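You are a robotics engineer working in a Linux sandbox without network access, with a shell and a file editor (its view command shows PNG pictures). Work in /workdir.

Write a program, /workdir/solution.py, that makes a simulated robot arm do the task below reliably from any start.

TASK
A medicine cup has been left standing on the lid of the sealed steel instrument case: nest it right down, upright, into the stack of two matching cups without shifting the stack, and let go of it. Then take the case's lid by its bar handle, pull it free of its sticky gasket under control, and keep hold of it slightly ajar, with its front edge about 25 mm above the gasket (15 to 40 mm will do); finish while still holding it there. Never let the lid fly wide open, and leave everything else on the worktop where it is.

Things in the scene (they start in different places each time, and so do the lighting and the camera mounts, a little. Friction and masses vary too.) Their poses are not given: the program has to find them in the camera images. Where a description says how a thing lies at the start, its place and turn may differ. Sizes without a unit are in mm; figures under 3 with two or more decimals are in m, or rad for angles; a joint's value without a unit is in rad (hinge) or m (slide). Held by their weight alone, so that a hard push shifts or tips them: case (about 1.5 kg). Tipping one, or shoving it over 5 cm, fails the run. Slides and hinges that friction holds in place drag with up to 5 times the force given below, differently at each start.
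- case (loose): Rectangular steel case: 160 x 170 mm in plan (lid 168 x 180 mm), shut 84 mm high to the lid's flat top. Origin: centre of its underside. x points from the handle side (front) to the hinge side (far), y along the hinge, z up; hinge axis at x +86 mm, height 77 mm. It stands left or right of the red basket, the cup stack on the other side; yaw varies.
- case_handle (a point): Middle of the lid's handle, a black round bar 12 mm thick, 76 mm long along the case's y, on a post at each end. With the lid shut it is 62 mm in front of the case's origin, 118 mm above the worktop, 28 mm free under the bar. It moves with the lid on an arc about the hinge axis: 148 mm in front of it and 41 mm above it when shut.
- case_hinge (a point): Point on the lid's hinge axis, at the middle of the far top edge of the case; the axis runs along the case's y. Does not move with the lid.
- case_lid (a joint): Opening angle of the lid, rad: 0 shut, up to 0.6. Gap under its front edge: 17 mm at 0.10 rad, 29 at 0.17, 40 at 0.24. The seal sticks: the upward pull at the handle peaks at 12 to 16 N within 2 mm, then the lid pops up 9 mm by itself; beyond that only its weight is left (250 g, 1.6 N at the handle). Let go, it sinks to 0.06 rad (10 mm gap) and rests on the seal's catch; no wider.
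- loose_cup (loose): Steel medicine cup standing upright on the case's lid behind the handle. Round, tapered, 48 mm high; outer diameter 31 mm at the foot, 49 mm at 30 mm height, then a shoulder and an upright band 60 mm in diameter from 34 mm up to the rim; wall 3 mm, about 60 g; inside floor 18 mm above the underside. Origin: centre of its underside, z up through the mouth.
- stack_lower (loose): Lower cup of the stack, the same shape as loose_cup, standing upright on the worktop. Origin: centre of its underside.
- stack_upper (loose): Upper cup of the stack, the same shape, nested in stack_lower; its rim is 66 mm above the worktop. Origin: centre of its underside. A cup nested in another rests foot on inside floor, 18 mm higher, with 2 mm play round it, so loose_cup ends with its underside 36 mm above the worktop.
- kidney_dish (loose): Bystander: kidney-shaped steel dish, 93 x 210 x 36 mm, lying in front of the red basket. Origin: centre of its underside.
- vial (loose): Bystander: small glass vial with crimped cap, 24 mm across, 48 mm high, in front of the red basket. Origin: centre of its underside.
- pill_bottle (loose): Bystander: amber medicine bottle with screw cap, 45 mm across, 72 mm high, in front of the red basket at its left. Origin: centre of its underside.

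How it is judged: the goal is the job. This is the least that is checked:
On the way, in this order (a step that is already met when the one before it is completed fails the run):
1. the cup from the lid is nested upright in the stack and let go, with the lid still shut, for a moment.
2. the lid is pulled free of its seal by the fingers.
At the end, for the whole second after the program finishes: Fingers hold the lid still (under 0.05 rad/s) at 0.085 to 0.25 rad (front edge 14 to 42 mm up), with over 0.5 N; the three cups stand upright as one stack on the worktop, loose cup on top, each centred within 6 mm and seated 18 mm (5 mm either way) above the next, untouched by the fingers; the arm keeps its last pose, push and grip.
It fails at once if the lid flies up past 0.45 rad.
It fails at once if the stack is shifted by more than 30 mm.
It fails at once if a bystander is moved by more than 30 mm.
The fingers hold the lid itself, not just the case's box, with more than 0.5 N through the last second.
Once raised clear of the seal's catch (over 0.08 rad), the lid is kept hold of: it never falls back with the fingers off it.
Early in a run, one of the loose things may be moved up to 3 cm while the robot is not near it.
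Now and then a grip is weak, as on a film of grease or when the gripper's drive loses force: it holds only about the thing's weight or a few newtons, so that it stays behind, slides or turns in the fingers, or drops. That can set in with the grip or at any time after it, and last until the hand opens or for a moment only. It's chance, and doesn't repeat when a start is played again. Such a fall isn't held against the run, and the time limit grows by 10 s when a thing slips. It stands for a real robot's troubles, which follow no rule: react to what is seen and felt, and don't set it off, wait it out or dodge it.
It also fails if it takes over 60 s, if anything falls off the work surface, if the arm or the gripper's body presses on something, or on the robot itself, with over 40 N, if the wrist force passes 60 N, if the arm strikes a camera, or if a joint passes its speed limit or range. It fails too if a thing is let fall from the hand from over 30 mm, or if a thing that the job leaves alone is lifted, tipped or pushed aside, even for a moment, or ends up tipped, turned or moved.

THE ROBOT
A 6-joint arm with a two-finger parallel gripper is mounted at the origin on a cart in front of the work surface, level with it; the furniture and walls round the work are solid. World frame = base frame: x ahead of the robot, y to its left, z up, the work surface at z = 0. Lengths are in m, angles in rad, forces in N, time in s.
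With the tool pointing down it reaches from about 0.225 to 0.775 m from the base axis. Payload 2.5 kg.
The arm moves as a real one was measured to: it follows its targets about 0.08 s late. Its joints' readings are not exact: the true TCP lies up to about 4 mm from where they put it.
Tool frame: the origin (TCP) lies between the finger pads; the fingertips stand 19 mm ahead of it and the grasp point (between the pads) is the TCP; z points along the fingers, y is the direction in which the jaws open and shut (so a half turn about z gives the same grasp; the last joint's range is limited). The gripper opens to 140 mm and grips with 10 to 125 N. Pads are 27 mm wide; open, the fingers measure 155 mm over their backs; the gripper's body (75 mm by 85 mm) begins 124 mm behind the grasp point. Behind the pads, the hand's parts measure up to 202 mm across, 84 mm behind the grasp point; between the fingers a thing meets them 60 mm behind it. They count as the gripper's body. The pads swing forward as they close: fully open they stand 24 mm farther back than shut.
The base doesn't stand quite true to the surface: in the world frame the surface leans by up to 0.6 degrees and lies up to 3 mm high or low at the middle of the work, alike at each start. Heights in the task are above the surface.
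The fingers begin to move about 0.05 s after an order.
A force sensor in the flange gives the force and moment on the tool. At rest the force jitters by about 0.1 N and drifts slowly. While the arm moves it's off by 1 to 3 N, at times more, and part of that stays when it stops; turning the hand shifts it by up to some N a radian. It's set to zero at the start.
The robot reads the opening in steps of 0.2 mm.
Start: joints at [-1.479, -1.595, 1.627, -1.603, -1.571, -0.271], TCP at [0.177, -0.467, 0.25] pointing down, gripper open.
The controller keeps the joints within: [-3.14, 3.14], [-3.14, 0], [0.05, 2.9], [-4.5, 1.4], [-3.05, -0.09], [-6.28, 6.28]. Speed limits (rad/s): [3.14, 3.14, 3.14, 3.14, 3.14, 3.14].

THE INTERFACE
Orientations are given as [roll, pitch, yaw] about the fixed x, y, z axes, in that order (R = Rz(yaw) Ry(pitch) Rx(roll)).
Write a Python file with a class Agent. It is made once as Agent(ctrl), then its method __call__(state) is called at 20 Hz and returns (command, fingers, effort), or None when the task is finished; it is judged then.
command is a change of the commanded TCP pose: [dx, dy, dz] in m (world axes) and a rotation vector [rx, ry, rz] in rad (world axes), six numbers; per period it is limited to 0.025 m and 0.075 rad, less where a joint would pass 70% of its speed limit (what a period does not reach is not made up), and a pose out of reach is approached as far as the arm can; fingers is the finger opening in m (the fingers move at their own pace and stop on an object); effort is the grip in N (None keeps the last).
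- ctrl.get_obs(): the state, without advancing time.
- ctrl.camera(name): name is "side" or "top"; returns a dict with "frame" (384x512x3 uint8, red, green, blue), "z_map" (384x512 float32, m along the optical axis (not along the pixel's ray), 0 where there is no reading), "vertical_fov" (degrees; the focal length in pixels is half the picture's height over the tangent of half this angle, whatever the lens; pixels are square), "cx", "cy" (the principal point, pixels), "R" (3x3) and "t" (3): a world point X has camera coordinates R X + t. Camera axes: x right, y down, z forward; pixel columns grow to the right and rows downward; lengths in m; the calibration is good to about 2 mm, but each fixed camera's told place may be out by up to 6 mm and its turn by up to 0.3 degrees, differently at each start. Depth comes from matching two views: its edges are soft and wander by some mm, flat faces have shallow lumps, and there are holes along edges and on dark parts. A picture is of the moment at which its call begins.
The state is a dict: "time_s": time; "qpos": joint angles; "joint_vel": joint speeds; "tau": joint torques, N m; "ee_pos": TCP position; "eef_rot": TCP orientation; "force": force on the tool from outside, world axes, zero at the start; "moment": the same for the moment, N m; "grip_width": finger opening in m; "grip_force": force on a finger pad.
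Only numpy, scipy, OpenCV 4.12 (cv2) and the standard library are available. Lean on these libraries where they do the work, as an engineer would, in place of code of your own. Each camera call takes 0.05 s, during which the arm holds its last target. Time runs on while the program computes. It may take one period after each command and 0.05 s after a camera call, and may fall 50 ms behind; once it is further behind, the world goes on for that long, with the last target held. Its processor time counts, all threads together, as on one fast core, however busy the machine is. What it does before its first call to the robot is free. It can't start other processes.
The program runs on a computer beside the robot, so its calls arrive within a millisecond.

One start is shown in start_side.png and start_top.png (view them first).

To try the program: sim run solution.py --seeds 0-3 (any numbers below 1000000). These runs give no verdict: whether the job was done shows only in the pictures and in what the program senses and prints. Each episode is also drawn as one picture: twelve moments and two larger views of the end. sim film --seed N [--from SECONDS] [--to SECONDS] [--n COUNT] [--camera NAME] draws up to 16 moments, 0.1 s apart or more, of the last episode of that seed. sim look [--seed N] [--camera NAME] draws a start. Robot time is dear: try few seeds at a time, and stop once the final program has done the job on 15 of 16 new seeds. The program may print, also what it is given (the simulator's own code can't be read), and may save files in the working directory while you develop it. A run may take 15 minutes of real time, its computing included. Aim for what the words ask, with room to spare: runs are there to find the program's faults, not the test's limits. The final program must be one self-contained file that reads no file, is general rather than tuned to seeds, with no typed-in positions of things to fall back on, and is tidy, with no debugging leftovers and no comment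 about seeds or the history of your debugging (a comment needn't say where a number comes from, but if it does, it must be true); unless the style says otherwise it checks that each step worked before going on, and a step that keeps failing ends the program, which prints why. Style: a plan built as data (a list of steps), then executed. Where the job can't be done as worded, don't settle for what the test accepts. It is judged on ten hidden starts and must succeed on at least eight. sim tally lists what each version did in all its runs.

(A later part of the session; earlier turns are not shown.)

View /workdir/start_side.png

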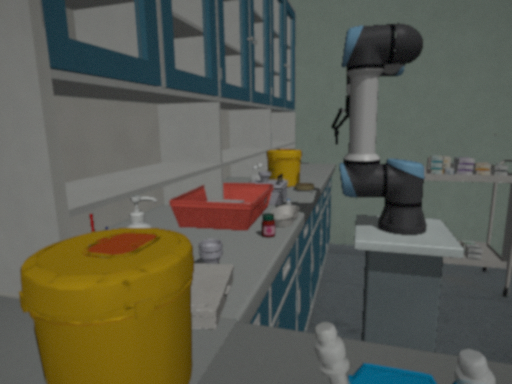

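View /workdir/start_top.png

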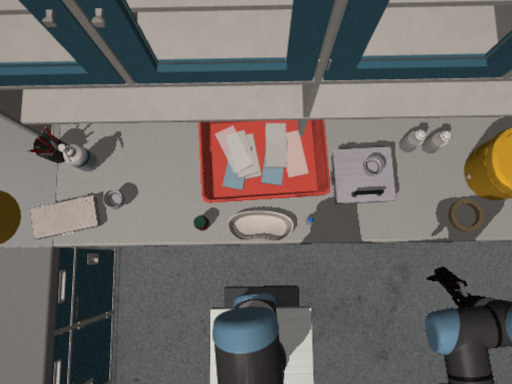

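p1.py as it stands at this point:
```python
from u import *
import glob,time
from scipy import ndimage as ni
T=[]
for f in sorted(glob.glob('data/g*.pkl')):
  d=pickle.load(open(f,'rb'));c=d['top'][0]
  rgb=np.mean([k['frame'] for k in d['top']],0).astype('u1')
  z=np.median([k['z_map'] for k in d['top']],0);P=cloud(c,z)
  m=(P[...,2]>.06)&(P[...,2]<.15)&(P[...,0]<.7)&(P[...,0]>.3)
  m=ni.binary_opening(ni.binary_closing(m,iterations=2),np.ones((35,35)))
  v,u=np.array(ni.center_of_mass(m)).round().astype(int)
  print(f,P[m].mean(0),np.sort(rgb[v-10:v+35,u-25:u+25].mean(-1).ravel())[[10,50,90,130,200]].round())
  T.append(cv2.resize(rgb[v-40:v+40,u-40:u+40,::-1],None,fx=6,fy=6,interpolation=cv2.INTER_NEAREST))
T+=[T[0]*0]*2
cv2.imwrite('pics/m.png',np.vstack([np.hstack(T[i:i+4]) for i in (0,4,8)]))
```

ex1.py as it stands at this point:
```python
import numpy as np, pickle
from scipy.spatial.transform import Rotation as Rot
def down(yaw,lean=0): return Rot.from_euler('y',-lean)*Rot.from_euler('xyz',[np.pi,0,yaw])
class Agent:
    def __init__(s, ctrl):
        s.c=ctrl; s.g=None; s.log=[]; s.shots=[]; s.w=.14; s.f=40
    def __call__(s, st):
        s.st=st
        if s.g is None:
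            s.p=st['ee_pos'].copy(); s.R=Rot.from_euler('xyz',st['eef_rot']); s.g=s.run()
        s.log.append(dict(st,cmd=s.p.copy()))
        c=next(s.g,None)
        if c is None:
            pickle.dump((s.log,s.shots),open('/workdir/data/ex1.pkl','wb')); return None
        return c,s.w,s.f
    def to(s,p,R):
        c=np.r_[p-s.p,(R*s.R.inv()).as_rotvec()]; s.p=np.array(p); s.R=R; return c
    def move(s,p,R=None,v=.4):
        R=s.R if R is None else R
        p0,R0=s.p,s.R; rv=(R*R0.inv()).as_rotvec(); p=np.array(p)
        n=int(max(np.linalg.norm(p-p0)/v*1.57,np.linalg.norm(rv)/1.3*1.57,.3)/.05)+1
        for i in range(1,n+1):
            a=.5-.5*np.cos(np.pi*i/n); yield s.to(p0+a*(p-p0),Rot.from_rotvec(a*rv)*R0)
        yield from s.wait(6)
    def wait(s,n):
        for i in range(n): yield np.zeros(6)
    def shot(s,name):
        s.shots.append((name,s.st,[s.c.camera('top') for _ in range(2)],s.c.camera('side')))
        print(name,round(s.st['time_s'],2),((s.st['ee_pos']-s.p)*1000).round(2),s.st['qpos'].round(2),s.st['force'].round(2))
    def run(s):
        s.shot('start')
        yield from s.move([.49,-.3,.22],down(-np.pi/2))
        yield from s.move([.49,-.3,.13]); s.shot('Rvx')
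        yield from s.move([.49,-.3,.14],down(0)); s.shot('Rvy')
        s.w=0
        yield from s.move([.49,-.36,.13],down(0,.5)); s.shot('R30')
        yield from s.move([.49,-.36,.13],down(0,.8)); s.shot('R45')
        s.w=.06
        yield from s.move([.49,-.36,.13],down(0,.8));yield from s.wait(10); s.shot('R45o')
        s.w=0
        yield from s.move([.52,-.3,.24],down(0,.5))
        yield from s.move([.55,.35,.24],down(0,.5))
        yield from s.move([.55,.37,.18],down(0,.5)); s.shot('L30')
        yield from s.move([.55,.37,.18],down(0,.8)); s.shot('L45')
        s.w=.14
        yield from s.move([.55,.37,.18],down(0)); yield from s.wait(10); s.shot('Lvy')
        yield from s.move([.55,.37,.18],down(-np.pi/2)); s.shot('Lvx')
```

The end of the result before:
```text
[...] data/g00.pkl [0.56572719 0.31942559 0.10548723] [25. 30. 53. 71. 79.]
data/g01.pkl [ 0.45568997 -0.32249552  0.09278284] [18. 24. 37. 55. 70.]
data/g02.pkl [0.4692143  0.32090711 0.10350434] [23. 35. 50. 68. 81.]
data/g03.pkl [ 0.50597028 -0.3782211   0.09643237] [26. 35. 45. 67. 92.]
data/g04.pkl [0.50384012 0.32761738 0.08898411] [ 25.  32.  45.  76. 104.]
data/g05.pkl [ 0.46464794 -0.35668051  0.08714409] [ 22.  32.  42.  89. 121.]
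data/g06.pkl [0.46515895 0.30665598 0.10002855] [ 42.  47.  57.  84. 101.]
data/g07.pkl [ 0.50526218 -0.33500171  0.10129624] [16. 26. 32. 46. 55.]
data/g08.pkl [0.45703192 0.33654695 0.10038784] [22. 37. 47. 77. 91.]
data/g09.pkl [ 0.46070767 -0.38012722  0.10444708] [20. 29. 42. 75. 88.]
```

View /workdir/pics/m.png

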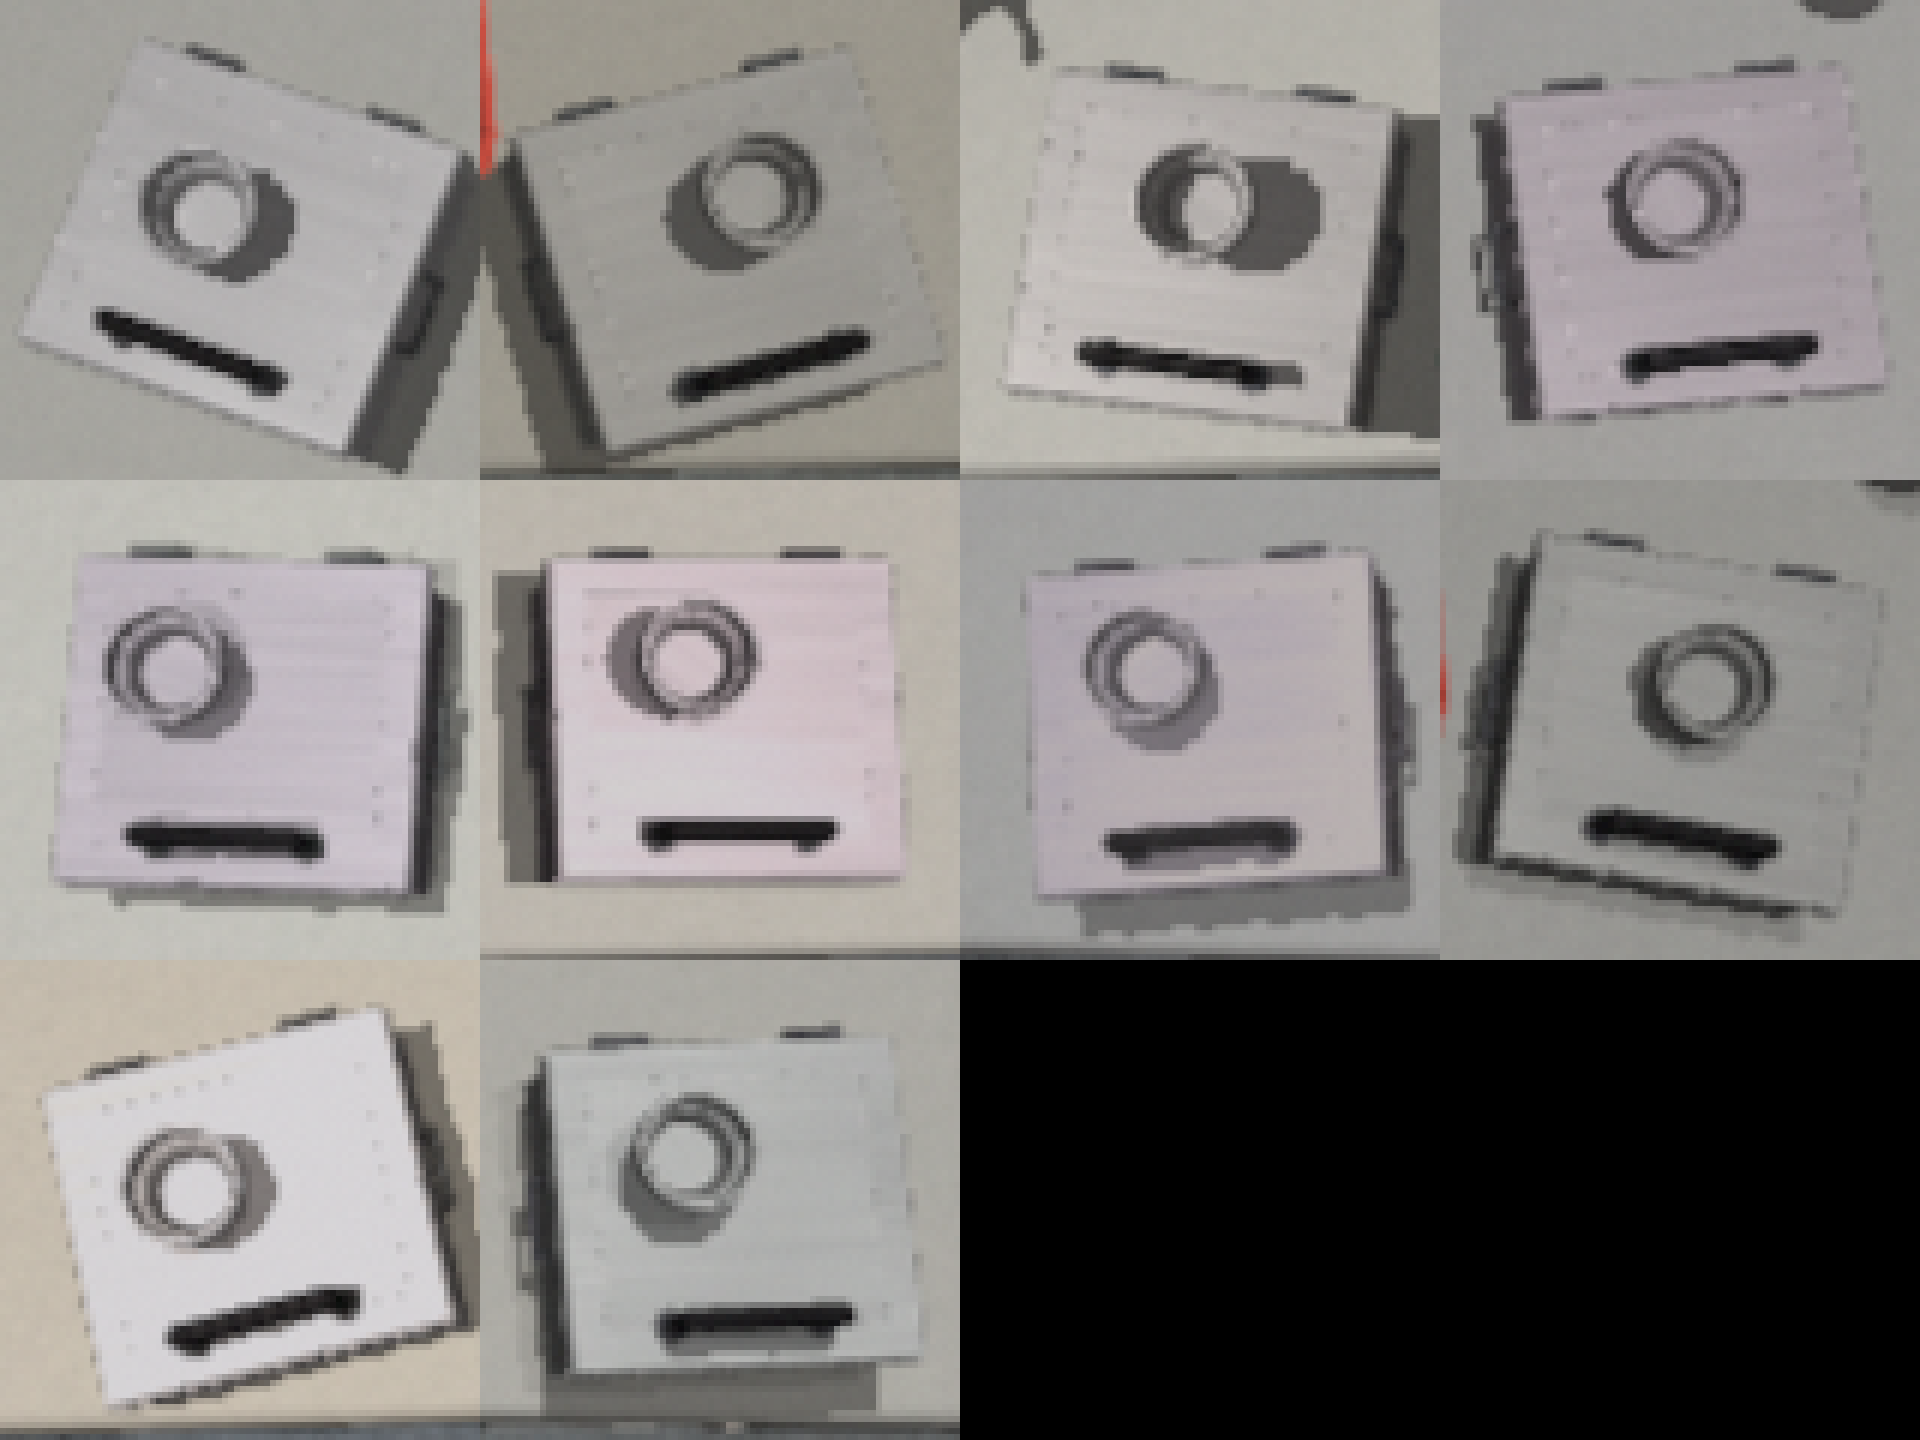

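```bash
cd /workdir; cat > part_vision.py <<'E'
"""Nest the medicine cup in the stack, then pull the case's lid ajar and hold it."""
from collections import namedtuple

import cv2
import numpy as np
from scipy import ndimage
from scipy.spatial.transform import Rotation

DT = 0.05
UP = np.array([0.0, 0.0, 1.0])

# Cup: radii over the height above its underside.
CUP_HEIGHT, CUP_WIDTH, CUP_FLOOR = 0.048, 0.060, 0.018
CUP_OUTSIDE = ([0.0, 0.030, 0.034, 0.048], [0.0155, 0.0245, 0.030, 0.030])
CUP_WALL = 0.003

# Case.
LID_TOP, BAR_HEIGHT, BAR_WIDTH = 0.084, 0.118, 0.012
BAR_TO_CENTRE = 0.062
BAR_TO_HINGE = np.array([0.148, 0.0, -0.041])

# Hand.
TIP_AHEAD, PAD_WIDTH = 0.019, 0.027


class StepFailed(Exception):
    """A step's own check says that it did not work."""


def unit(v):
    return v / np.linalg.norm(v)


def disc(radius):
    return cv2.getStructuringElement(cv2.MORPH_ELLIPSE, (2 * radius + 1,) * 2)


def ring_mean(image, inner, outer):
    """Mean of the image over a ring (radii in pixels) round every pixel."""
    r = np.hypot(*np.mgrid[-outer:outer + 1, -outer:outer + 1])
    ring = ((r >= inner) & (r <= outer)).astype(np.float32)
    return cv2.filter2D(image.astype(np.float32), -1, ring / ring.sum())


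class View:
    """Averaged pictures from the top camera, with heights above the worktop."""

    def __init__(self, ctrl, frames, worktop=None):
        shots = [ctrl.camera("top") for _ in range(frames)]
        first = shots[0]
        self.R, self.t = first["R"], first["t"]
        self.eye = -self.R.T @ self.t
        self.centre = np.array([first["cx"], first["cy"]])
        rows, cols = first["z_map"].shape
        self.focal = rows / 2 / np.tan(np.radians(first["vertical_fov"]) / 2)

        rgb = sum(s["frame"].astype(np.float32) for s in shots) / frames
        self.light = np.maximum(np.maximum(rgb[..., 0], rgb[..., 1]), rgb[..., 2])
        self.red = rgb[..., 0] > 1.5 * rgb[..., 1] + 10

        total = sum(s["z_map"] for s in shots)
        count = sum((s["z_map"] > 0).astype(np.float32) for s in shots)
        around = cv2.blur(total, (5, 5)) / np.maximum(cv2.blur(count, (5, 5)), 1e-3)
        depth = np.where(count > 0, total / np.maximum(count, 1), around)
        u = (np.arange(cols, dtype=np.float32) - first["cx"]) / self.focal
        v = (np.arange(rows, dtype=np.float32)[:, None] - first["cy"]) / self.focal
        self.x, self.y, z = (
            depth * (u * self.R[0, i] + v * self.R[1, i] + self.R[2, i]) + self.eye[i]
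            for i in range(3))
        self.worktop = self._fit_worktop(z) if worktop is None else worktop
        self.height = (z - self.level([self.x, self.y])).astype(np.float32)
        self.in_reach = (self.x > 0.25) & (np.hypot(self.x, self.y) < 0.78)

    def _fit_worktop(self, z):
        flat = (np.abs(z) < 0.025) & (self.x > 0.3) & (np.hypot(self.x, self.y) < 0.85)
        x, y, z = self.x[flat][::5], self.y[flat][::5], z[flat][::5]
        basis = np.c_[x, y, np.ones_like(x)]
        keep = np.abs(z - np.median(z)) < 0.01
        for _ in range(4):
            plane = np.linalg.lstsq(basis[keep], z[keep], rcond=None)[0]
            keep = np.abs(z - basis @ plane) < 0.005
        return plane

    def level(self, p):
        """World z of the worktop under a point, as this camera has it."""
        return self.worktop[0] * p[0] + self.worktop[1] * p[1] + self.worktop[2]

    def pixel(self, points):
        q = points @ self.R.T + self.t
        return q[..., :2] / q[..., 2:] * self.focal + self.centre

    def at_z(self, pixels, z):
        """Where the rays through the pixels cross the world height z."""
        flat = (np.asarray(pixels, float) - self.centre) / self.focal
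        rays = np.concatenate([flat, np.ones_like(flat[..., :1])], -1) @ self.R
        return self.eye + rays * ((z - self.eye[2]) / rays[..., 2:])

    def at_height(self, pixel, height):
        """Where the ray through a pixel is that high above the worktop."""
        return self.at_z(pixel, height + self.level(self.at_z(pixel, height)))

    def sample(self, image, points):
        uv = self.pixel(points)
        return ndimage.map_coordinates(image, [uv[..., 1], uv[..., 0]], order=1)

    def dark_edge(self, starts, direction, length):
        """How far a black thing reaches from points on it, in one direction."""
        step = 0.00025
        s = np.arange(0, length + 0.005, step)
        found = []
        for profile in self.sample(self.light, starts[:, None] + s[:, None] * direction):
            black = profile[:12].min()
            leave = np.argmax(profile > black + 25)
            if leave == 0 or s[leave] > length:
                raise StepFailed("no clear outline in the picture")
            beyond = profile[leave:leave + 16].max()
            found.append(s[np.argmax(profile > (black + beyond) / 2)] - step / 2)
        return np.array(found)


def find_lid(view):
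    """Mask of the case's lid, with what stands on it."""
    raised = (view.height > 0.065) & (view.height < 0.15) & view.in_reach & ~view.red
    raised = cv2.morphologyEx(raised.astype(np.uint8), cv2.MORPH_CLOSE, disc(1))
    raised = cv2.morphologyEx(raised, cv2.MORPH_OPEN, np.ones((31, 31), np.uint8))
    count, labels, stats, _ = cv2.connectedComponentsWithStats(raised)
    if count < 2:
        raise StepFailed("the case is not in sight")
    return labels == 1 + np.argmax(stats[1:, cv2.CC_STAT_AREA])


def find_handle(view):
    """Pixel of the bar's middle, and the case's yaw."""
    lid = find_lid(view)
    hull = np.zeros(lid.shape, np.uint8)
    cv2.fillConvexPoly(hull, cv2.convexHull(cv2.findNonZero(lid.astype(np.uint8))), 1)
    on_lid = (cv2.dilate(hull, disc(3)) > 0) & (view.height > 0.075)
    black = np.sort(view.light[on_lid])[40]
    mask = (on_lid & (view.light < black + 18)).astype(np.uint8)
    count, labels, stats, _ = cv2.connectedComponentsWithStats(mask)
    rows, cols = np.nonzero(labels == 1 + np.argmax(stats[1:, cv2.CC_STAT_AREA]))
    z = view.at_height([cols.mean(), rows.mean()], BAR_HEIGHT)[2]
    points = view.at_z(np.c_[cols, rows], z)
    middle = points.mean(0)
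    along = np.linalg.svd(points - middle, full_matrices=False)[2][0]
    if not 0.06 < np.ptp(points @ along) < 0.11:
        raise StepFailed("the handle is not in sight")
    stations = np.linspace(-0.024, 0.024, 25)
    across = np.cross(along, UP)
    starts = middle + stations[:, None] * along
    offsets = (view.dark_edge(starts, across, 0.015) - view.dark_edge(starts, -across, 0.015)) / 2
    slope, offset = np.polyfit(stations, offsets, 1)
    middle = middle + offset * across
    back = np.cross(along + slope / 2 * across, UP)
    back *= np.sign(back[:2] @ ([view.x[lid].mean(), view.y[lid].mean()] - middle[:2]))
    return view.pixel(middle), np.arctan2(back[1], back[0])


def draw_cups(view, pixel, rim_z, cups, half, zoom):
    """Shading of nested upright cups round a pixel: flat faces light, steep walls dark."""
    span = (np.arange((2 * half + 1) * zoom) + 0.5) / zoom - half - 0.5
    pixels = np.stack(np.meshgrid(span, span), -1) + pixel
    axis = view.at_z(pixel, rim_z)[:2]
    top = (view.at_z(pixels, rim_z)[..., :2] - axis).astype(np.float32)
    drift = (view.at_z(pixel, rim_z - 1.0)[:2] - axis).astype(np.float32)
    shade = np.ones(top.shape[:2], np.float32)
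    for below in np.arange(CUP_HEIGHT + (cups - 1) * CUP_FLOOR, -1e-6, -0.001):
        r = cv2.magnitude(top[..., 0] + below * drift[0], top[..., 1] + below * drift[1])
        for cup in reversed(range(cups)):
            h = CUP_HEIGHT + cup * CUP_FLOOR - below
            if 0 <= h < CUP_HEIGHT + 0.0005:
                outer = np.interp(h, *CUP_OUTSIDE)
                wall = (r < outer) & (r > outer - CUP_WALL)
                if h < CUP_FLOOR + 0.0005:
                    shade[r < outer - CUP_WALL] = 1.0
                shade[wall] = (1.0 if h > CUP_HEIGHT - 0.0005 else 0.45 if h > 0.0345
                               else 0.9 if h > 0.0295 else 0.6)
    return shade


def match_cups(view, pixel, rim_height, cups):
    """Refine the pixel of a rim's centre on the cup's rings; also give the match's score."""
    half, slack, zoom = 12, 4, 4
    pixel = np.round(pixel)
    model = draw_cups(view, pixel, view.at_height(pixel, rim_height)[2], cups, half, zoom)
    model = cv2.GaussianBlur(model, (0, 0), 0.6 * zoom)
    patch = cv2.getRectSubPix(view.light, (2 * (half + slack) + 1,) * 2, tuple(pixel))
    patch = cv2.resize(patch, None, fx=zoom, fy=zoom, interpolation=cv2.INTER_CUBIC)
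    model, patch = (np.log(np.maximum(i, 0.1)) for i in (model, patch))
    model, patch = (i - cv2.GaussianBlur(i, (0, 0), 1.0 * zoom) for i in (model, patch))
    patch = np.tanh(patch / 0.08)
    scores = cv2.matchTemplate(patch, model, cv2.TM_CCOEFF_NORMED)
    _, score, _, best = cv2.minMaxLoc(cv2.resize(scores, None, fx=3, fy=3,
                                                 interpolation=cv2.INTER_CUBIC))
    return pixel + ((np.array(best) + 0.5) / 3 - 0.5) / zoom - slack, score


def find_cups(view, region, base, cups):
    """Pixel of the top rim's centre of so many nested cups standing at the height base."""
    rim = base + CUP_HEIGHT + (cups - 1) * CUP_FLOOR
    inside = (view.height > rim - 0.038) & (view.height < rim + 0.004) & ~view.red
    outside = view.height < rim - 0.036
    fit = ring_mean(inside, 0, 8) * (0.5 + ring_mean(outside, 12, 14)) * region
    for _ in range(3):
        _, peak, _, pixel = cv2.minMaxLoc(fit)
        if peak < 0.8:
            break
        cv2.circle(fit, pixel, 10, 0, -1)
        pixel, score = match_cups(view, pixel, rim, cups)
        if score > 0.4:
            return pixel,score
    raise StepFailed("no upright cup in sight")
E
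cat > t1.py <<'E'
from part_vision import *
import part_vision as pv
import glob,pickle,time
class C:
    def __init__(s,l): s.l=l;s.i=-1
    def camera(s,n): s.i+=1; return s.l[s.i%len(s.l)]
T=[]
for f in sorted(glob.glob('data/g*.pkl')):
    d=pickle.load(open(f,'rb'))
    t=time.process_time();v=View(C(d['top']),3);t1=time.process_time()
    lid=find_lid(v); hp,yaw=find_handle(v);t2=time.process_time()
    print(f,v.at_height(hp,.118).round(4),round(np.degrees(yaw),1),end=' ')
    for reg,b,n in((lid,.084,1),(v.in_reach&(v.y*v.y[lid].mean()<0),0,2)):
        p,s=find_cups(v,reg,b,n); rim=b+.03+.018*n
        X=v.at_height(p,rim)
        u=np.round(p).astype(int);H=v.height[u[1]-13:u[1]+14,u[0]-13:u[0]+14]
        m=(H>rim-.036)&(np.hypot(*np.mgrid[-13:14,-13:14])<13);c=np.array(ndimage.center_of_mass(m))[::-1]-13+u
        print(X.round(3),round(s,2),(c-p).round(1),end=' ')
        im=cv2.resize(v.light[u[1]-15:u[1]+16,u[0]-15:u[0]+16],None,fx=10,fy=10,interpolation=cv2.INTER_CUBIC).clip(0,255).astype('u1');im=cv2.cvtColor(im,8)
        a=np.linspace(0,6.283,40)
        for r,dz in((.03,0),(.0179,-.03)):
            q=(v.pixel(X+np.c_[r*np.cos(a),r*np.sin(a),a*0+dz])-u+15.5)*10
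            for k in q: cv2.circle(im,tuple(k.astype(int).tolist()),1,(0,0,255),-1)
        T.append(im)
    print(np.round([t1-t,t2-t1,time.process_time()-t2],3))
T[-1:]+=[]
m=draw_cups(v,p,X[2],2,15,4);T.append(cv2.cvtColor((cv2.resize(cv2.GaussianBlur(m,(0,0),2.4),(310,310))*200).astype('u1'),8))
while len(T)%6:T.append(T[0]*0)
cv2.imwrite('pics/m.png',np.vstack([np.hstack(T[i:i+6]) for i in range(0,len(T),6)]))
E
python3 t1.py
cat > kin.py <<'E'
import numpy as np,pickle
from scipy.spatial.transform import Rotation as Rot
from scipy.optimize import least_squares
d=[.1625,0,0,.1333,.0997,.0996];a=[0,-.425,-.3922,0,0,0];al=[np.pi/2,0,0,np.pi/2,-np.pi/2,0]
def fk(q):
    T=np.diag([-1.,-1,1,1]);o=[]
    for i in range(6):
        c,s,ca,sa=np.cos(q[i]),np.sin(q[i]),np.cos(al[i]),np.sin(al[i])
        T=T@np.array([[c,-s*ca,s*sa,a[i]*c],[s,c*ca,-c*sa,a[i]*s],[0,sa,ca,d[i]],[0,0,0,1]]);o.append(T)
    return o
if __name__=='__main__':
  log,sh=pickle.load(open('data/ex1.pkl','rb'))
  for n,st,_,_ in sh[:5]:
    T=fk(st['qpos'])[-1];print((T[:3,:3].T@(st['ee_pos']-T[:3,3])).round(4),(T[:3,:3].T@Rot.from_euler('xyz',st['eef_rot']).as_matrix()).round(2).tolist())
E
python3 kin.py
```

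View /workdir/pics/m.png

```text
data/g00.pkl [0.5069 0.3409 0.1219] -19.5 [-0.0006 -0.0003  0.2248] [[0.0, 1.0, 0.0], [-1.0, 0.0, -0.0], [-0.0, -0.0, 1.0]]
[-0.0006  0.0004  0.2247] [[0.0, 1.0, 0.0], [-1.0, 0.0, 0.0], [0.0, -0.0, 1.0]]
[-0.0004 -0.0006  0.2247] [[0.0, 1.0, -0.0], [-1.0, 0.0, -0.0], [-0.0, 0.0, 1.0]]
[-2.00e-04 -9.00e-04  2.25e-01] [[0.0, 1.0, -0.0], [-1.0, 0.0, 0.0], [-0.0, 0.0, 1.0]]
[-1.000e-04 -1.000e-03  2.253e-01] [[0.0, 1.0, -0.0], [-1.0, 0.0, 0.0], [0.0, 0.0, 1.0]]
Traceback (most recent call last):
  File "/workdir/t1.py", line 14, in <module>
    p,s=find_cups(v,reg,b,n); rim=b+.03+.018*n
        ~~~~~~~~~^^^^^^^^^^^
  File "/workdir/part_vision.py", line 209, in find_cups
    pixel, score = match_cups(view, pixel, rim, cups)
                   ~~~~~~~~~~^^^^^^^^^^^^^^^^^^^^^^^^
  File "/workdir/part_vision.py", line 187, in match_cups
    patch = cv2.getRectSubPix(view.light, (2 * (half + slack) + 1,) * 2, tuple(pixel))
cv2.error: OpenCV(4.12.0) :-1: error: (-5:Bad argument) in function 'getRectSubPix'
> Overload resolution failed:
>  - Can't parse 'center'. Sequence item with index 0 has a wrong type
>  - Can't parse 'center'. Sequence item with index 0 has a wrong type
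```

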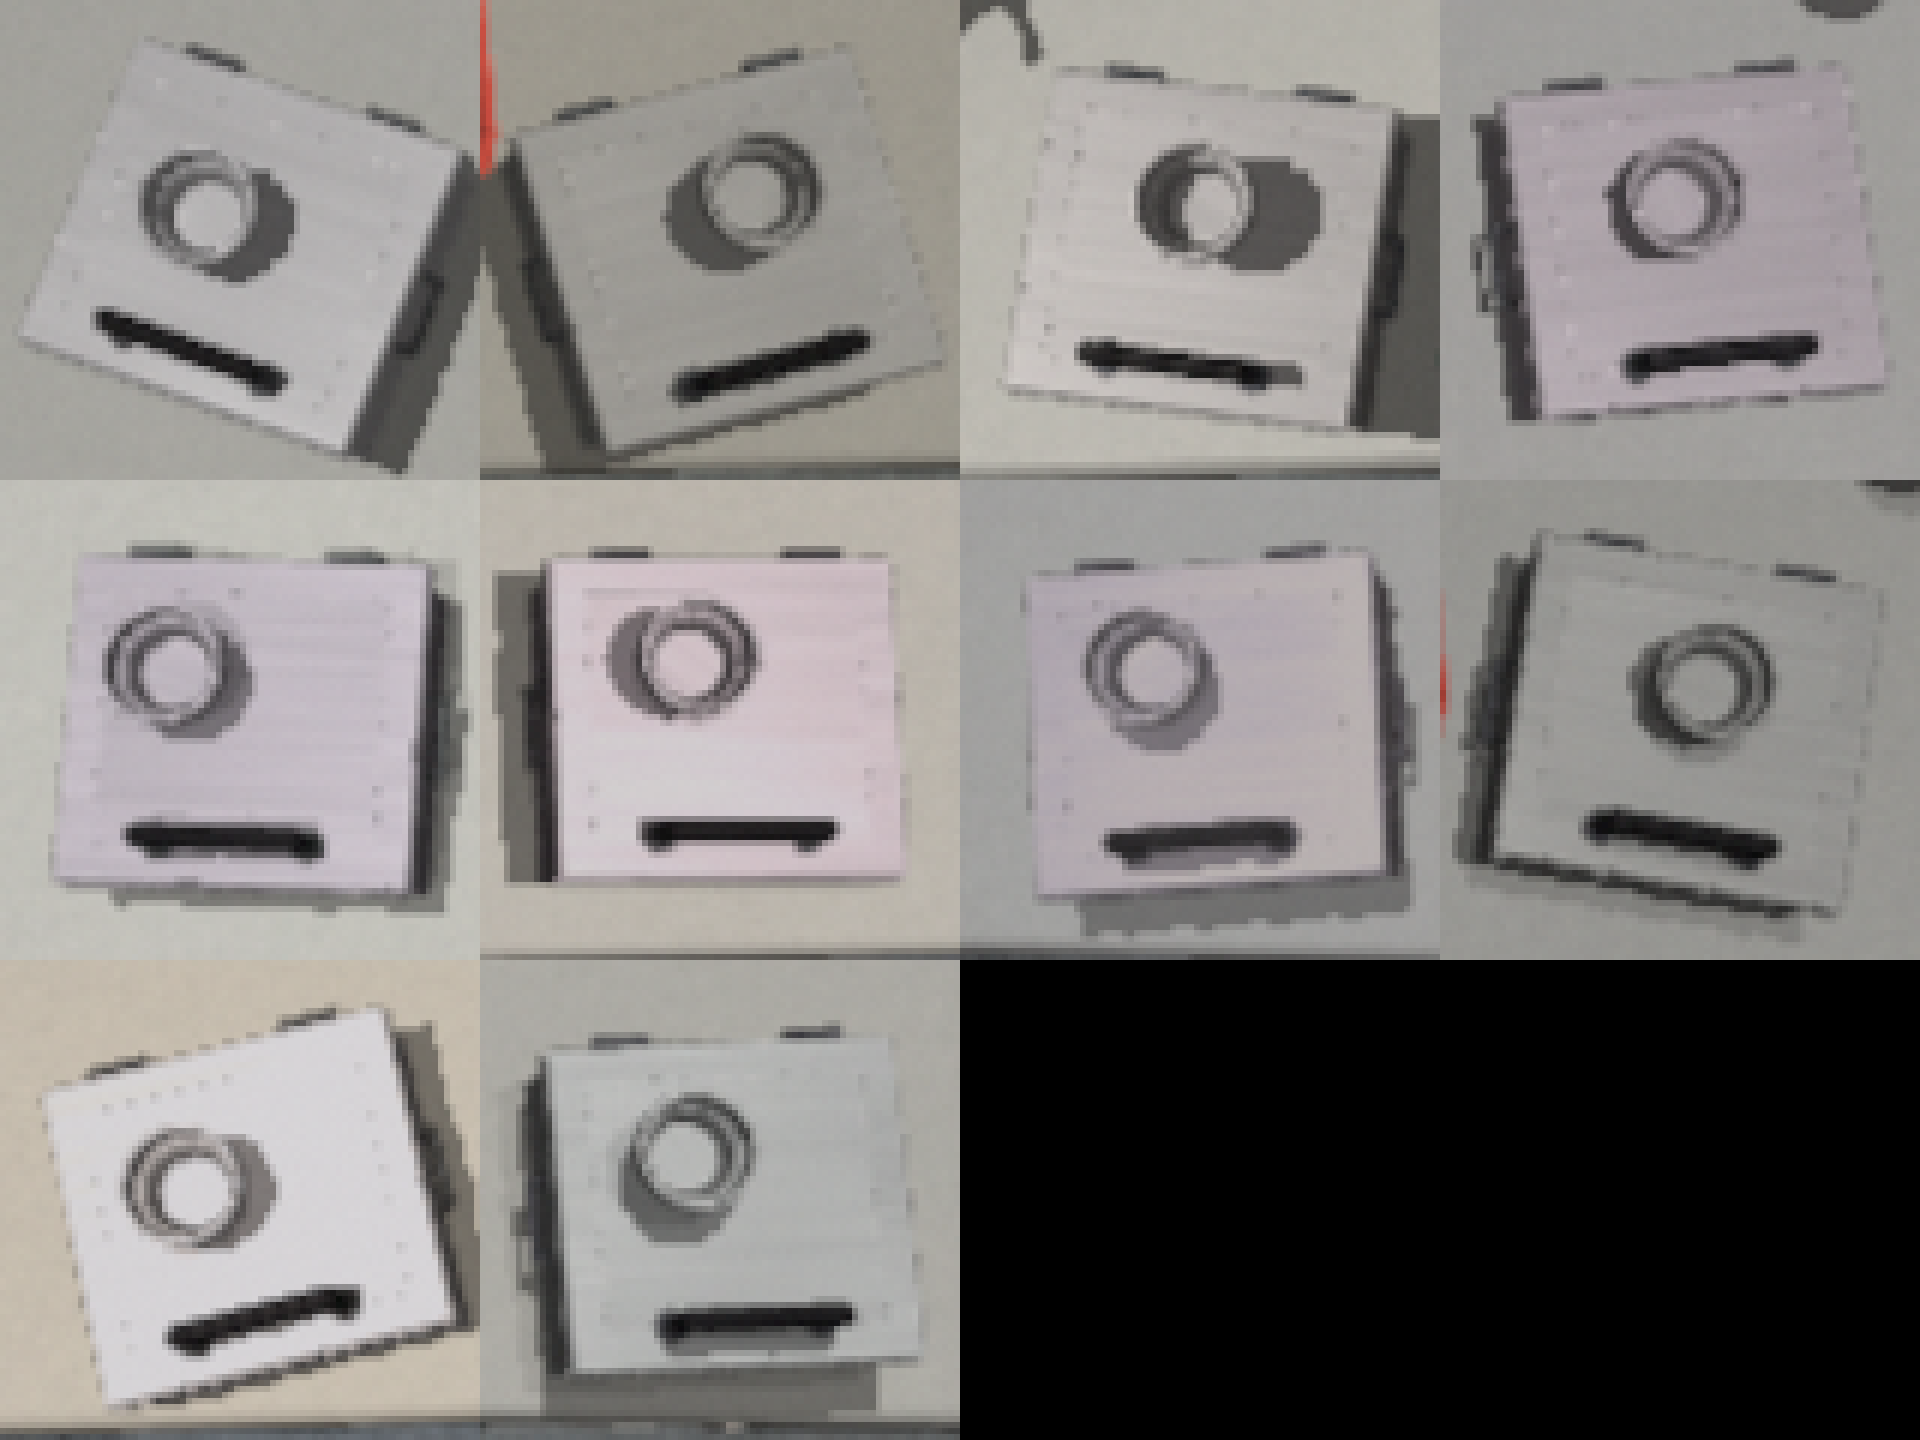

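```bash
cd /workdir; sed -i 's/ \* 2, tuple(pixel))/ * 2, pixel.tolist())/' part_vision.py; python3 t1.py
```

View /workdir/pics/m.png

```text
data/g00.pkl [0.5069 0.3409 0.1219] -19.5 [0.577 0.337 0.135] 0.7 [-0.2 -0.4] [ 0.487 -0.296  0.067] 0.79 [-1. -0.] [0.022 0.011 0.063]
data/g01.pkl [ 0.3937 -0.3395  0.1152] 14.3 [ 0.479 -0.336  0.129] 0.76 [ 0.1 -0.2] [0.567 0.247 0.067] 0.72 [0.  0.2] [0.023 0.011 0.067]
data/g02.pkl [0.4073 0.3308 0.1219] -8.8 [0.487 0.319 0.135] 0.64 [-0.3  0.1] [ 0.599 -0.335  0.064] 0.63 [-0.7  0.4] [0.017 0.01  0.064]
data/g03.pkl [ 0.4459 -0.3861  0.1242] 4.9 [ 0.523 -0.369  0.138] 0.71 [-0.8  0.3] [0.528 0.246 0.072] 0.75 [ 0.2 -0.3] [0.017 0.009 0.063]
data/g04.pkl [0.4456 0.3332 0.1092] -4.0 [0.531 0.36  0.122] 0.78 [-0.4 -0.6] [ 0.598 -0.361  0.052] 0.78 [-0.9  0.8] [0.017 0.009 0.047]
data/g05.pkl [ 0.4061 -0.3561  0.1128] -0.9 [ 0.494 -0.338  0.126] 0.76 [-1.2 -0.3] [0.49  0.433 0.064] 0.84 [0.5 0.2] [0.011 0.007 0.046]
data/g06.pkl [0.4041 0.2983 0.13  ] 5.4 [0.487 0.33  0.144] 0.78 [ 0.7 -0.2] [ 0.546 -0.302  0.076] 0.78 [-1.1  0.7] [0.019 0.011 0.07 ]
data/g07.pkl [ 0.4457 -0.3283  0.1271] -10.8 [ 0.52  -0.344  0.141] 0.74 [-0.5 -1.2] [0.446 0.233 0.078] 0.85 [0.3 0. ] [0.018 0.01  0.058]
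data/g08.pkl [0.3978 0.3188 0.1249] 13.1 [0.462 0.357 0.139] 0.79 [ 0.6 -0.2] [ 0.491 -0.335  0.069] 0.85 [-1.4 -0.6] [0.014 0.008 0.05 ]
data/g09.pkl [ 0.4011 -0.3882  0.1253] 3.6 [ 0.483 -0.358  0.139] 0.74 [-0.6 -0.3] [0.57  0.393 0.076] 0.77 [1.  0.4] [0.014 0.008 0.059]
```

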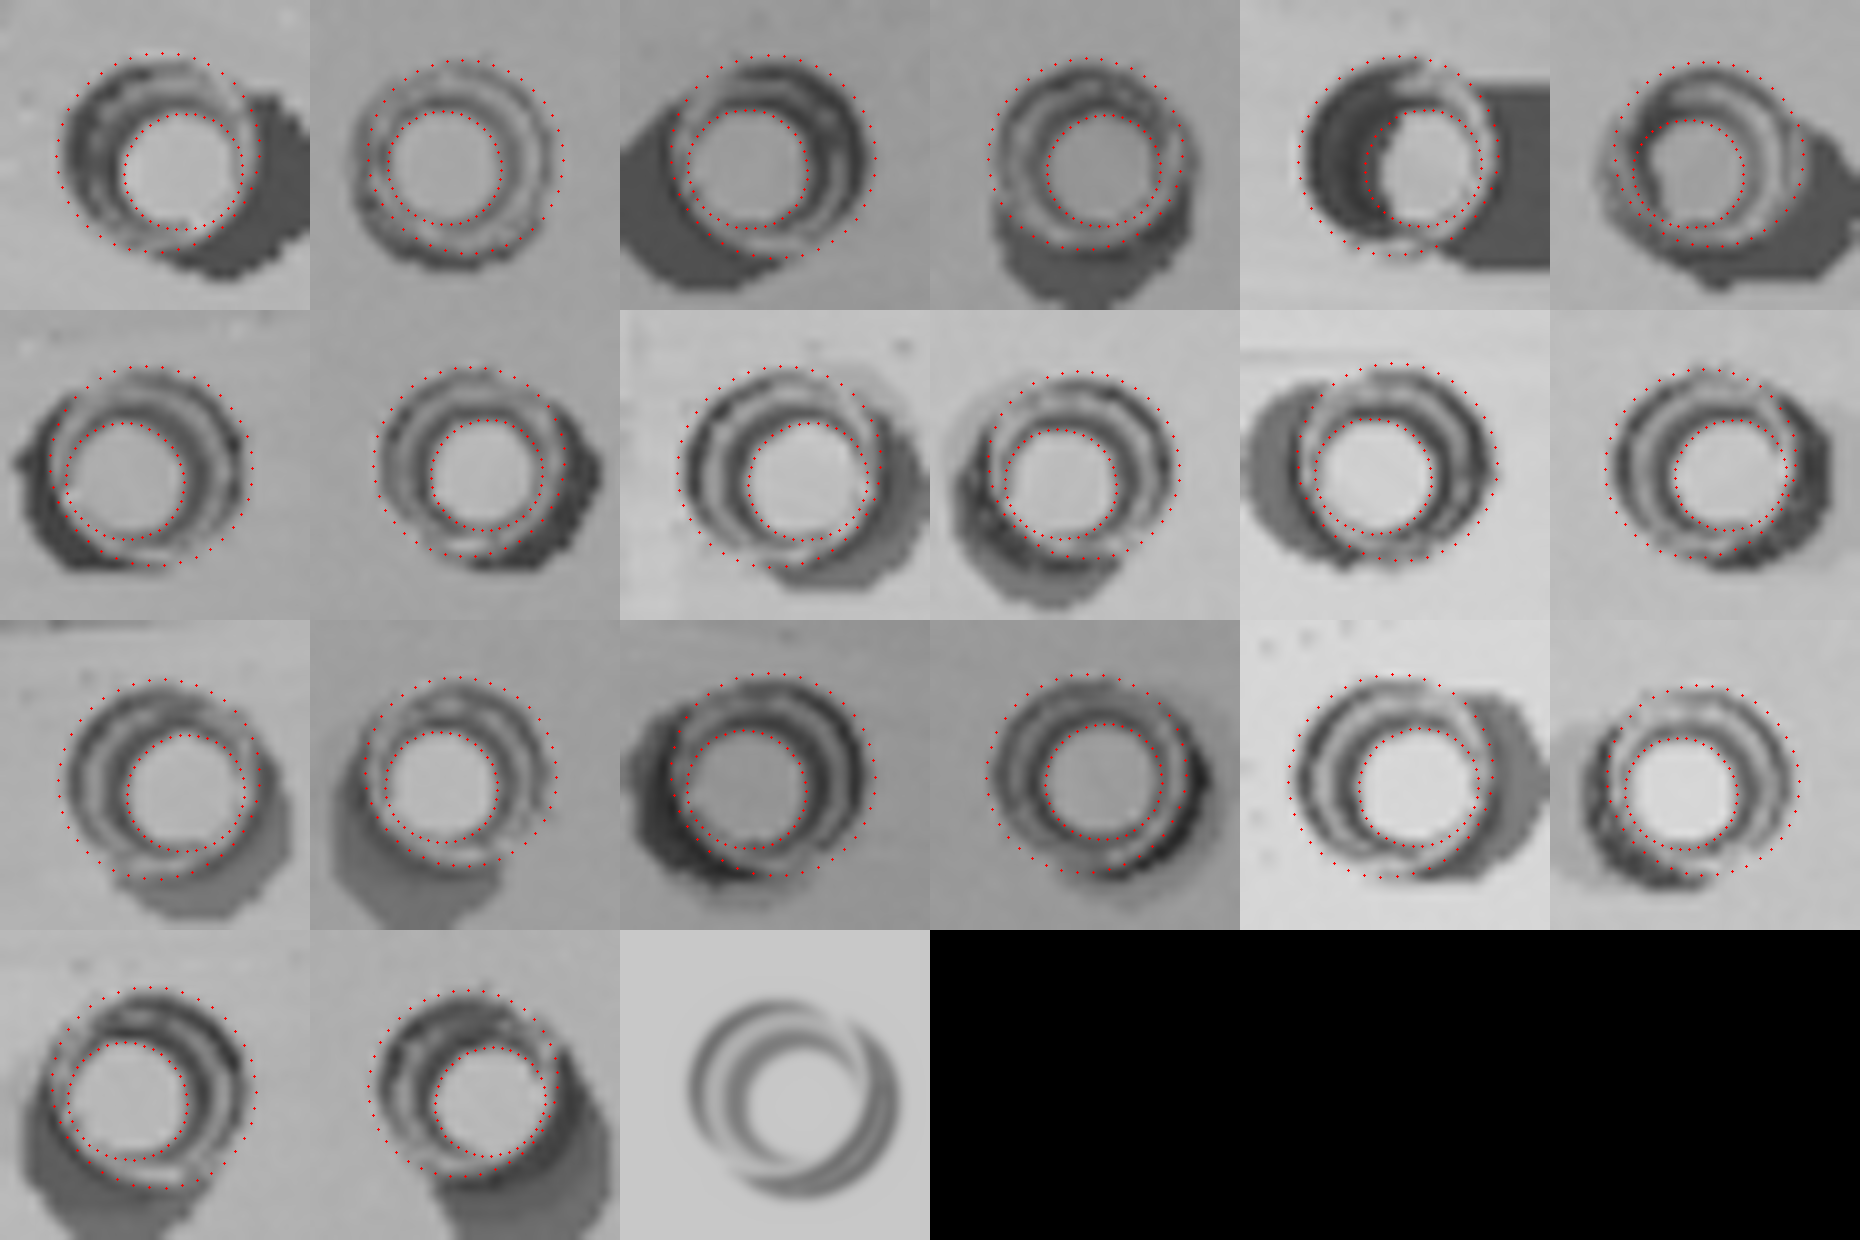

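```bash
cd /workdir; cat > k2.py <<'E'
from kin import *
M=np.array([[0,1,0],[-1,0,0],[0,0,1.]])
def ik(p,R,q0=None):
    if q0 is None:q0=[np.arctan2(p[1],p[0])-.3,-1.4,1.9,-2.3,-1.5,0]
    def r(q):
        T=fk(q)[-1];return np.r_[T[:3,3]+T[:3,2]*.2248-p,.3*Rot.from_matrix(T[:3,:3]@M@R.T).as_rotvec()]
    s=least_squares(r,q0);return s.x,s.cost
def caps(q):
    o=fk(q);n=o[0][:3,2];P=[T[:3,3] for T in o]
    # n: joint-2 axis
    return [(P[0]+.138*n,P[1]+.138*n,.055),(P[1]+.19*n,P[1]-.04*n,.06),(P[1],P[2],.045),(P[2]-.035*n,P[3],.045),(P[3]-.035*o[3][:3,2],P[4],.045),(P[4]-.035*o[4][:3,2],P[5]+.09*o[5][:3,2],.045),(np.zeros(3),P[0]+[0,0,.03],.07)]
def segd(a,b,c,d):
    s=np.linspace(0,1,60)[:,None];A=a+s*(b-a);B=c+s*(d-c);return np.sqrt(((A[:,None]-B)**2).sum(-1).min())
eye=np.array([.315,-.01,1.4])
def un(v):return v/np.linalg.norm(v)
if __name__=='__main__':
 for lean,az in((.7,0),(.7,.25),(.8,.0),(.8,.25)):
  print(lean,az)
  for sd in(1,-1):
    for x,y,z in((.42,.22,.14),(.62,.22,.14),(.42,.47,.14),(.62,.47,.14),(.5,.35,.185)):
        p=np.array([x-.03,(y+.03)*sd,z]);zt=np.array([np.sin(lean)*np.cos(az),-sd*np.sin(lean)*np.sin(az),-np.cos(lean)])
        yt=un(np.cross(zt,eye-p));R=np.c_[np.cross(yt,zt),yt,zt]
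        q,c=ik(p,R);C=caps(q)
        print(p.round(2),q.round(2),c<1e-9,'tipvis %.3f cupvis %.3f self %.3f'%(min(segd(p+.02*zt,eye,a,b)-r for a,b,r in C),min(segd(np.array([x,y*sd,z-.06]),eye,a,b)-r for a,b,r in C),min(segd(*C[i][:2],*C[j][:2])-C[i][2]-C[j][2] for i in(0,6) for j in(3,4,5))))
E
python3 k2.py
```

```text
0.7 0
[0.39 0.25 0.14] [ 0.5  -1.83  2.5  -2.88 -1.88  0.73] True tipvis 0.050 cupvis 0.074 self 0.102
[0.59 0.25 0.14] [ 0.28 -1.42  2.14 -2.97 -1.75  0.63] True tipvis 0.031 cupvis 0.053 self 0.207
[0.39 0.5  0.14] [ 0.97 -1.32  1.94 -2.64 -2.13  1.43] True tipvis 0.057 cupvis 0.090 self 0.239
[0.59 0.5  0.14] [ 0.71 -1.09  1.64 -2.69 -2.    1.28] True tipvis 0.042 cupvis 0.074 self 0.274
[0.47 0.38 0.18] [ 0.68 -1.51  2.07 -2.71 -1.99  1.08] True tipvis 0.047 cupvis 0.075 self 0.216
[ 0.39 -0.25  0.14] [-1.39 -1.98  2.45 -2.2  -0.88 -1.65] True tipvis 0.050 cupvis 0.073 self 0.115
[ 0.59 -0.25  0.14] [-0.88 -1.47  2.15 -2.74 -1.05 -1.12] True tipvis 0.030 cupvis 0.052 self 0.200
[ 0.39 -0.5   0.14] [-1.48 -1.39  1.92 -2.18 -0.87 -2.02] True tipvis 0.057 cupvis 0.089 self 0.235
[ 0.59 -0.5   0.14] [-1.13 -1.14  1.65 -2.43 -0.95 -1.71] True tipvis 0.042 cupvis 0.072 self 0.266
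[ 0.47 -0.38  0.18] [-1.26 -1.58  2.05 -2.3  -0.91 -1.68] True tipvis 0.046 cupvis 0.074 self 0.213
0.7 0.25
[0.39 0.25 0.14] [ 0.63 -1.73  2.39 -2.73 -2.09  1.07] True tipvis 0.056 cupvis 0.084 self 0.134
[0.59 0.25 0.14] [ 0.39 -1.37  2.05 -2.85 -1.96  0.97] True tipvis 0.040 cupvis 0.066 self 0.224
[0.39 0.5  0.14] [ 1.01 -1.25  1.79 -2.36 -2.23  1.72] True tipvis 0.063 cupvis 0.074 self 0.253
[0.59 0.5  0.14] [ 0.76 -1.02  1.5  -2.46 -2.15  1.56] True tipvis 0.055 cupvis 0.073 self 0.271
[0.47 0.38 0.18] [ 0.75 -1.44  1.95 -2.51 -2.14  1.38] True tipvis 0.056 cupvis 0.087 self 0.235
[ 0.39 -0.25  0.14] [-1.4  -1.86  2.32 -1.97 -0.87 -1.98] True tipvis 0.055 cupvis 0.082 self 0.154
[ 0.59 -0.25  0.14] [-0.94 -1.44  2.05 -2.49 -0.93 -1.52] True tipvis 0.039 cupvis 0.064 self 0.216
[ 0.39 -0.5   0.14] [-1.47 -1.3   1.75 -1.89 -0.88 -2.3 ] True tipvis 0.066 cupvis 0.101 self 0.252
[ 0.59 -0.5   0.14] [-1.16 -1.07  1.49 -2.13 -0.88 -2.02] True tipvis 0.053 cupvis 0.087 self 0.263
[ 0.47 -0.38  0.18] [-1.28 -1.5   1.91 -2.01 -0.87 -2.01] True tipvis 0.056 cupvis 0.086 self 0.235
0.8 0.0
[0.39 0.25 0.14] [ 0.54 -1.78  2.57 -3.08 -1.95  0.69] True tipvis 0.061 cupvis 0.083 self 0.083
[0.59 0.25 0.14] [ 0.3  -1.39  2.21 -3.16 -1.78  0.56] True tipvis 0.043 cupvis 0.062 self 0.195
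[0.39 0.5  0.14] [ 1.01 -1.29  1.99 -2.77 -2.22  1.38] True tipvis 0.067 cupvis 0.097 self 0.234
[0.59 0.5  0.14] [ 0.73 -1.07  1.7  -2.85 -2.07  1.18] True tipvis 0.052 cupvis 0.081 self 0.275
[0.47 0.38 0.18] [ 0.71 -1.49  2.13 -2.88 -2.06  1.01] True tipvis 0.057 cupvis 0.083 self 0.206
[ 0.39 -0.25  0.14] [-1.48 -2.    2.51 -2.18 -0.78 -1.71] True tipvis 0.060 cupvis 0.082 self 0.097
[ 0.59 -0.25  0.14] [-0.92 -1.46  2.22 -2.89 -0.96 -1.07] True tipvis 0.043 cupvis 0.061 self 0.184
[ 0.39 -0.5   0.14] [-1.52 -1.38  1.97 -2.21 -0.77 -2.02] True tipvis 0.066 cupvis 0.096 self 0.228
[ 0.59 -0.5   0.14] [-1.17 -1.13  1.72 -2.54 -0.85 -1.63] True tipvis 0.051 cupvis 0.079 self 0.264
[ 0.47 -0.38  0.18] [-1.31 -1.58  2.12 -2.37 -0.8  -1.66] True tipvis 0.057 cupvis 0.081 self 0.200
0.8 0.25
[0.39 0.25 0.14] [ 0.69 -1.68  2.44 -2.88 -2.19  1.05] True tipvis 0.067 cupvis 0.093 self 0.121
[0.59 0.25 0.14] [ 0.42 -1.34  2.11 -3.02 -2.03  0.9 ] True tipvis 0.052 cupvis 0.074 self 0.216
[0.39 0.5  0.14] [ 1.05 -1.22  1.82 -2.44 -2.33  1.69] True tipvis 0.076 cupvis 0.092 self 0.252
[0.59 0.5  0.14] [ 0.79 -1.01  1.54 -2.59 -2.24  1.48] True tipvis 0.064 cupvis 0.094 self 0.275
[0.47 0.38 0.18] [ 0.79 -1.41  2.   -2.64 -2.24  1.34] True tipvis 0.066 cupvis 0.095 self 0.229
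[ 0.39 -0.25  0.14] [-1.47 -1.86  2.36 -1.92 -0.78 -2.06] True tipvis 0.066 cupvis 0.091 self 0.145
[ 0.59 -0.25  0.14] [-0.98 -1.43  2.12 -2.59 -0.83 -1.48] True tipvis 0.051 cupvis 0.073 self 0.204
[ 0.39 -0.5   0.14] [-1.52 -1.28  1.77 -1.86 -0.79 -2.33] True tipvis 0.075 cupvis 0.108 self 0.250
[ 0.59 -0.5   0.14] [-1.19 -1.06  1.55 -2.18 -0.78 -1.98] True tipvis 0.063 cupvis 0.093 self 0.264
[ 0.47 -0.38  0.18] [-1.33 -1.5   1.96 -2.02 -0.77 -2.03] True tipvis 0.065 cupvis 0.094 self 0.229
```

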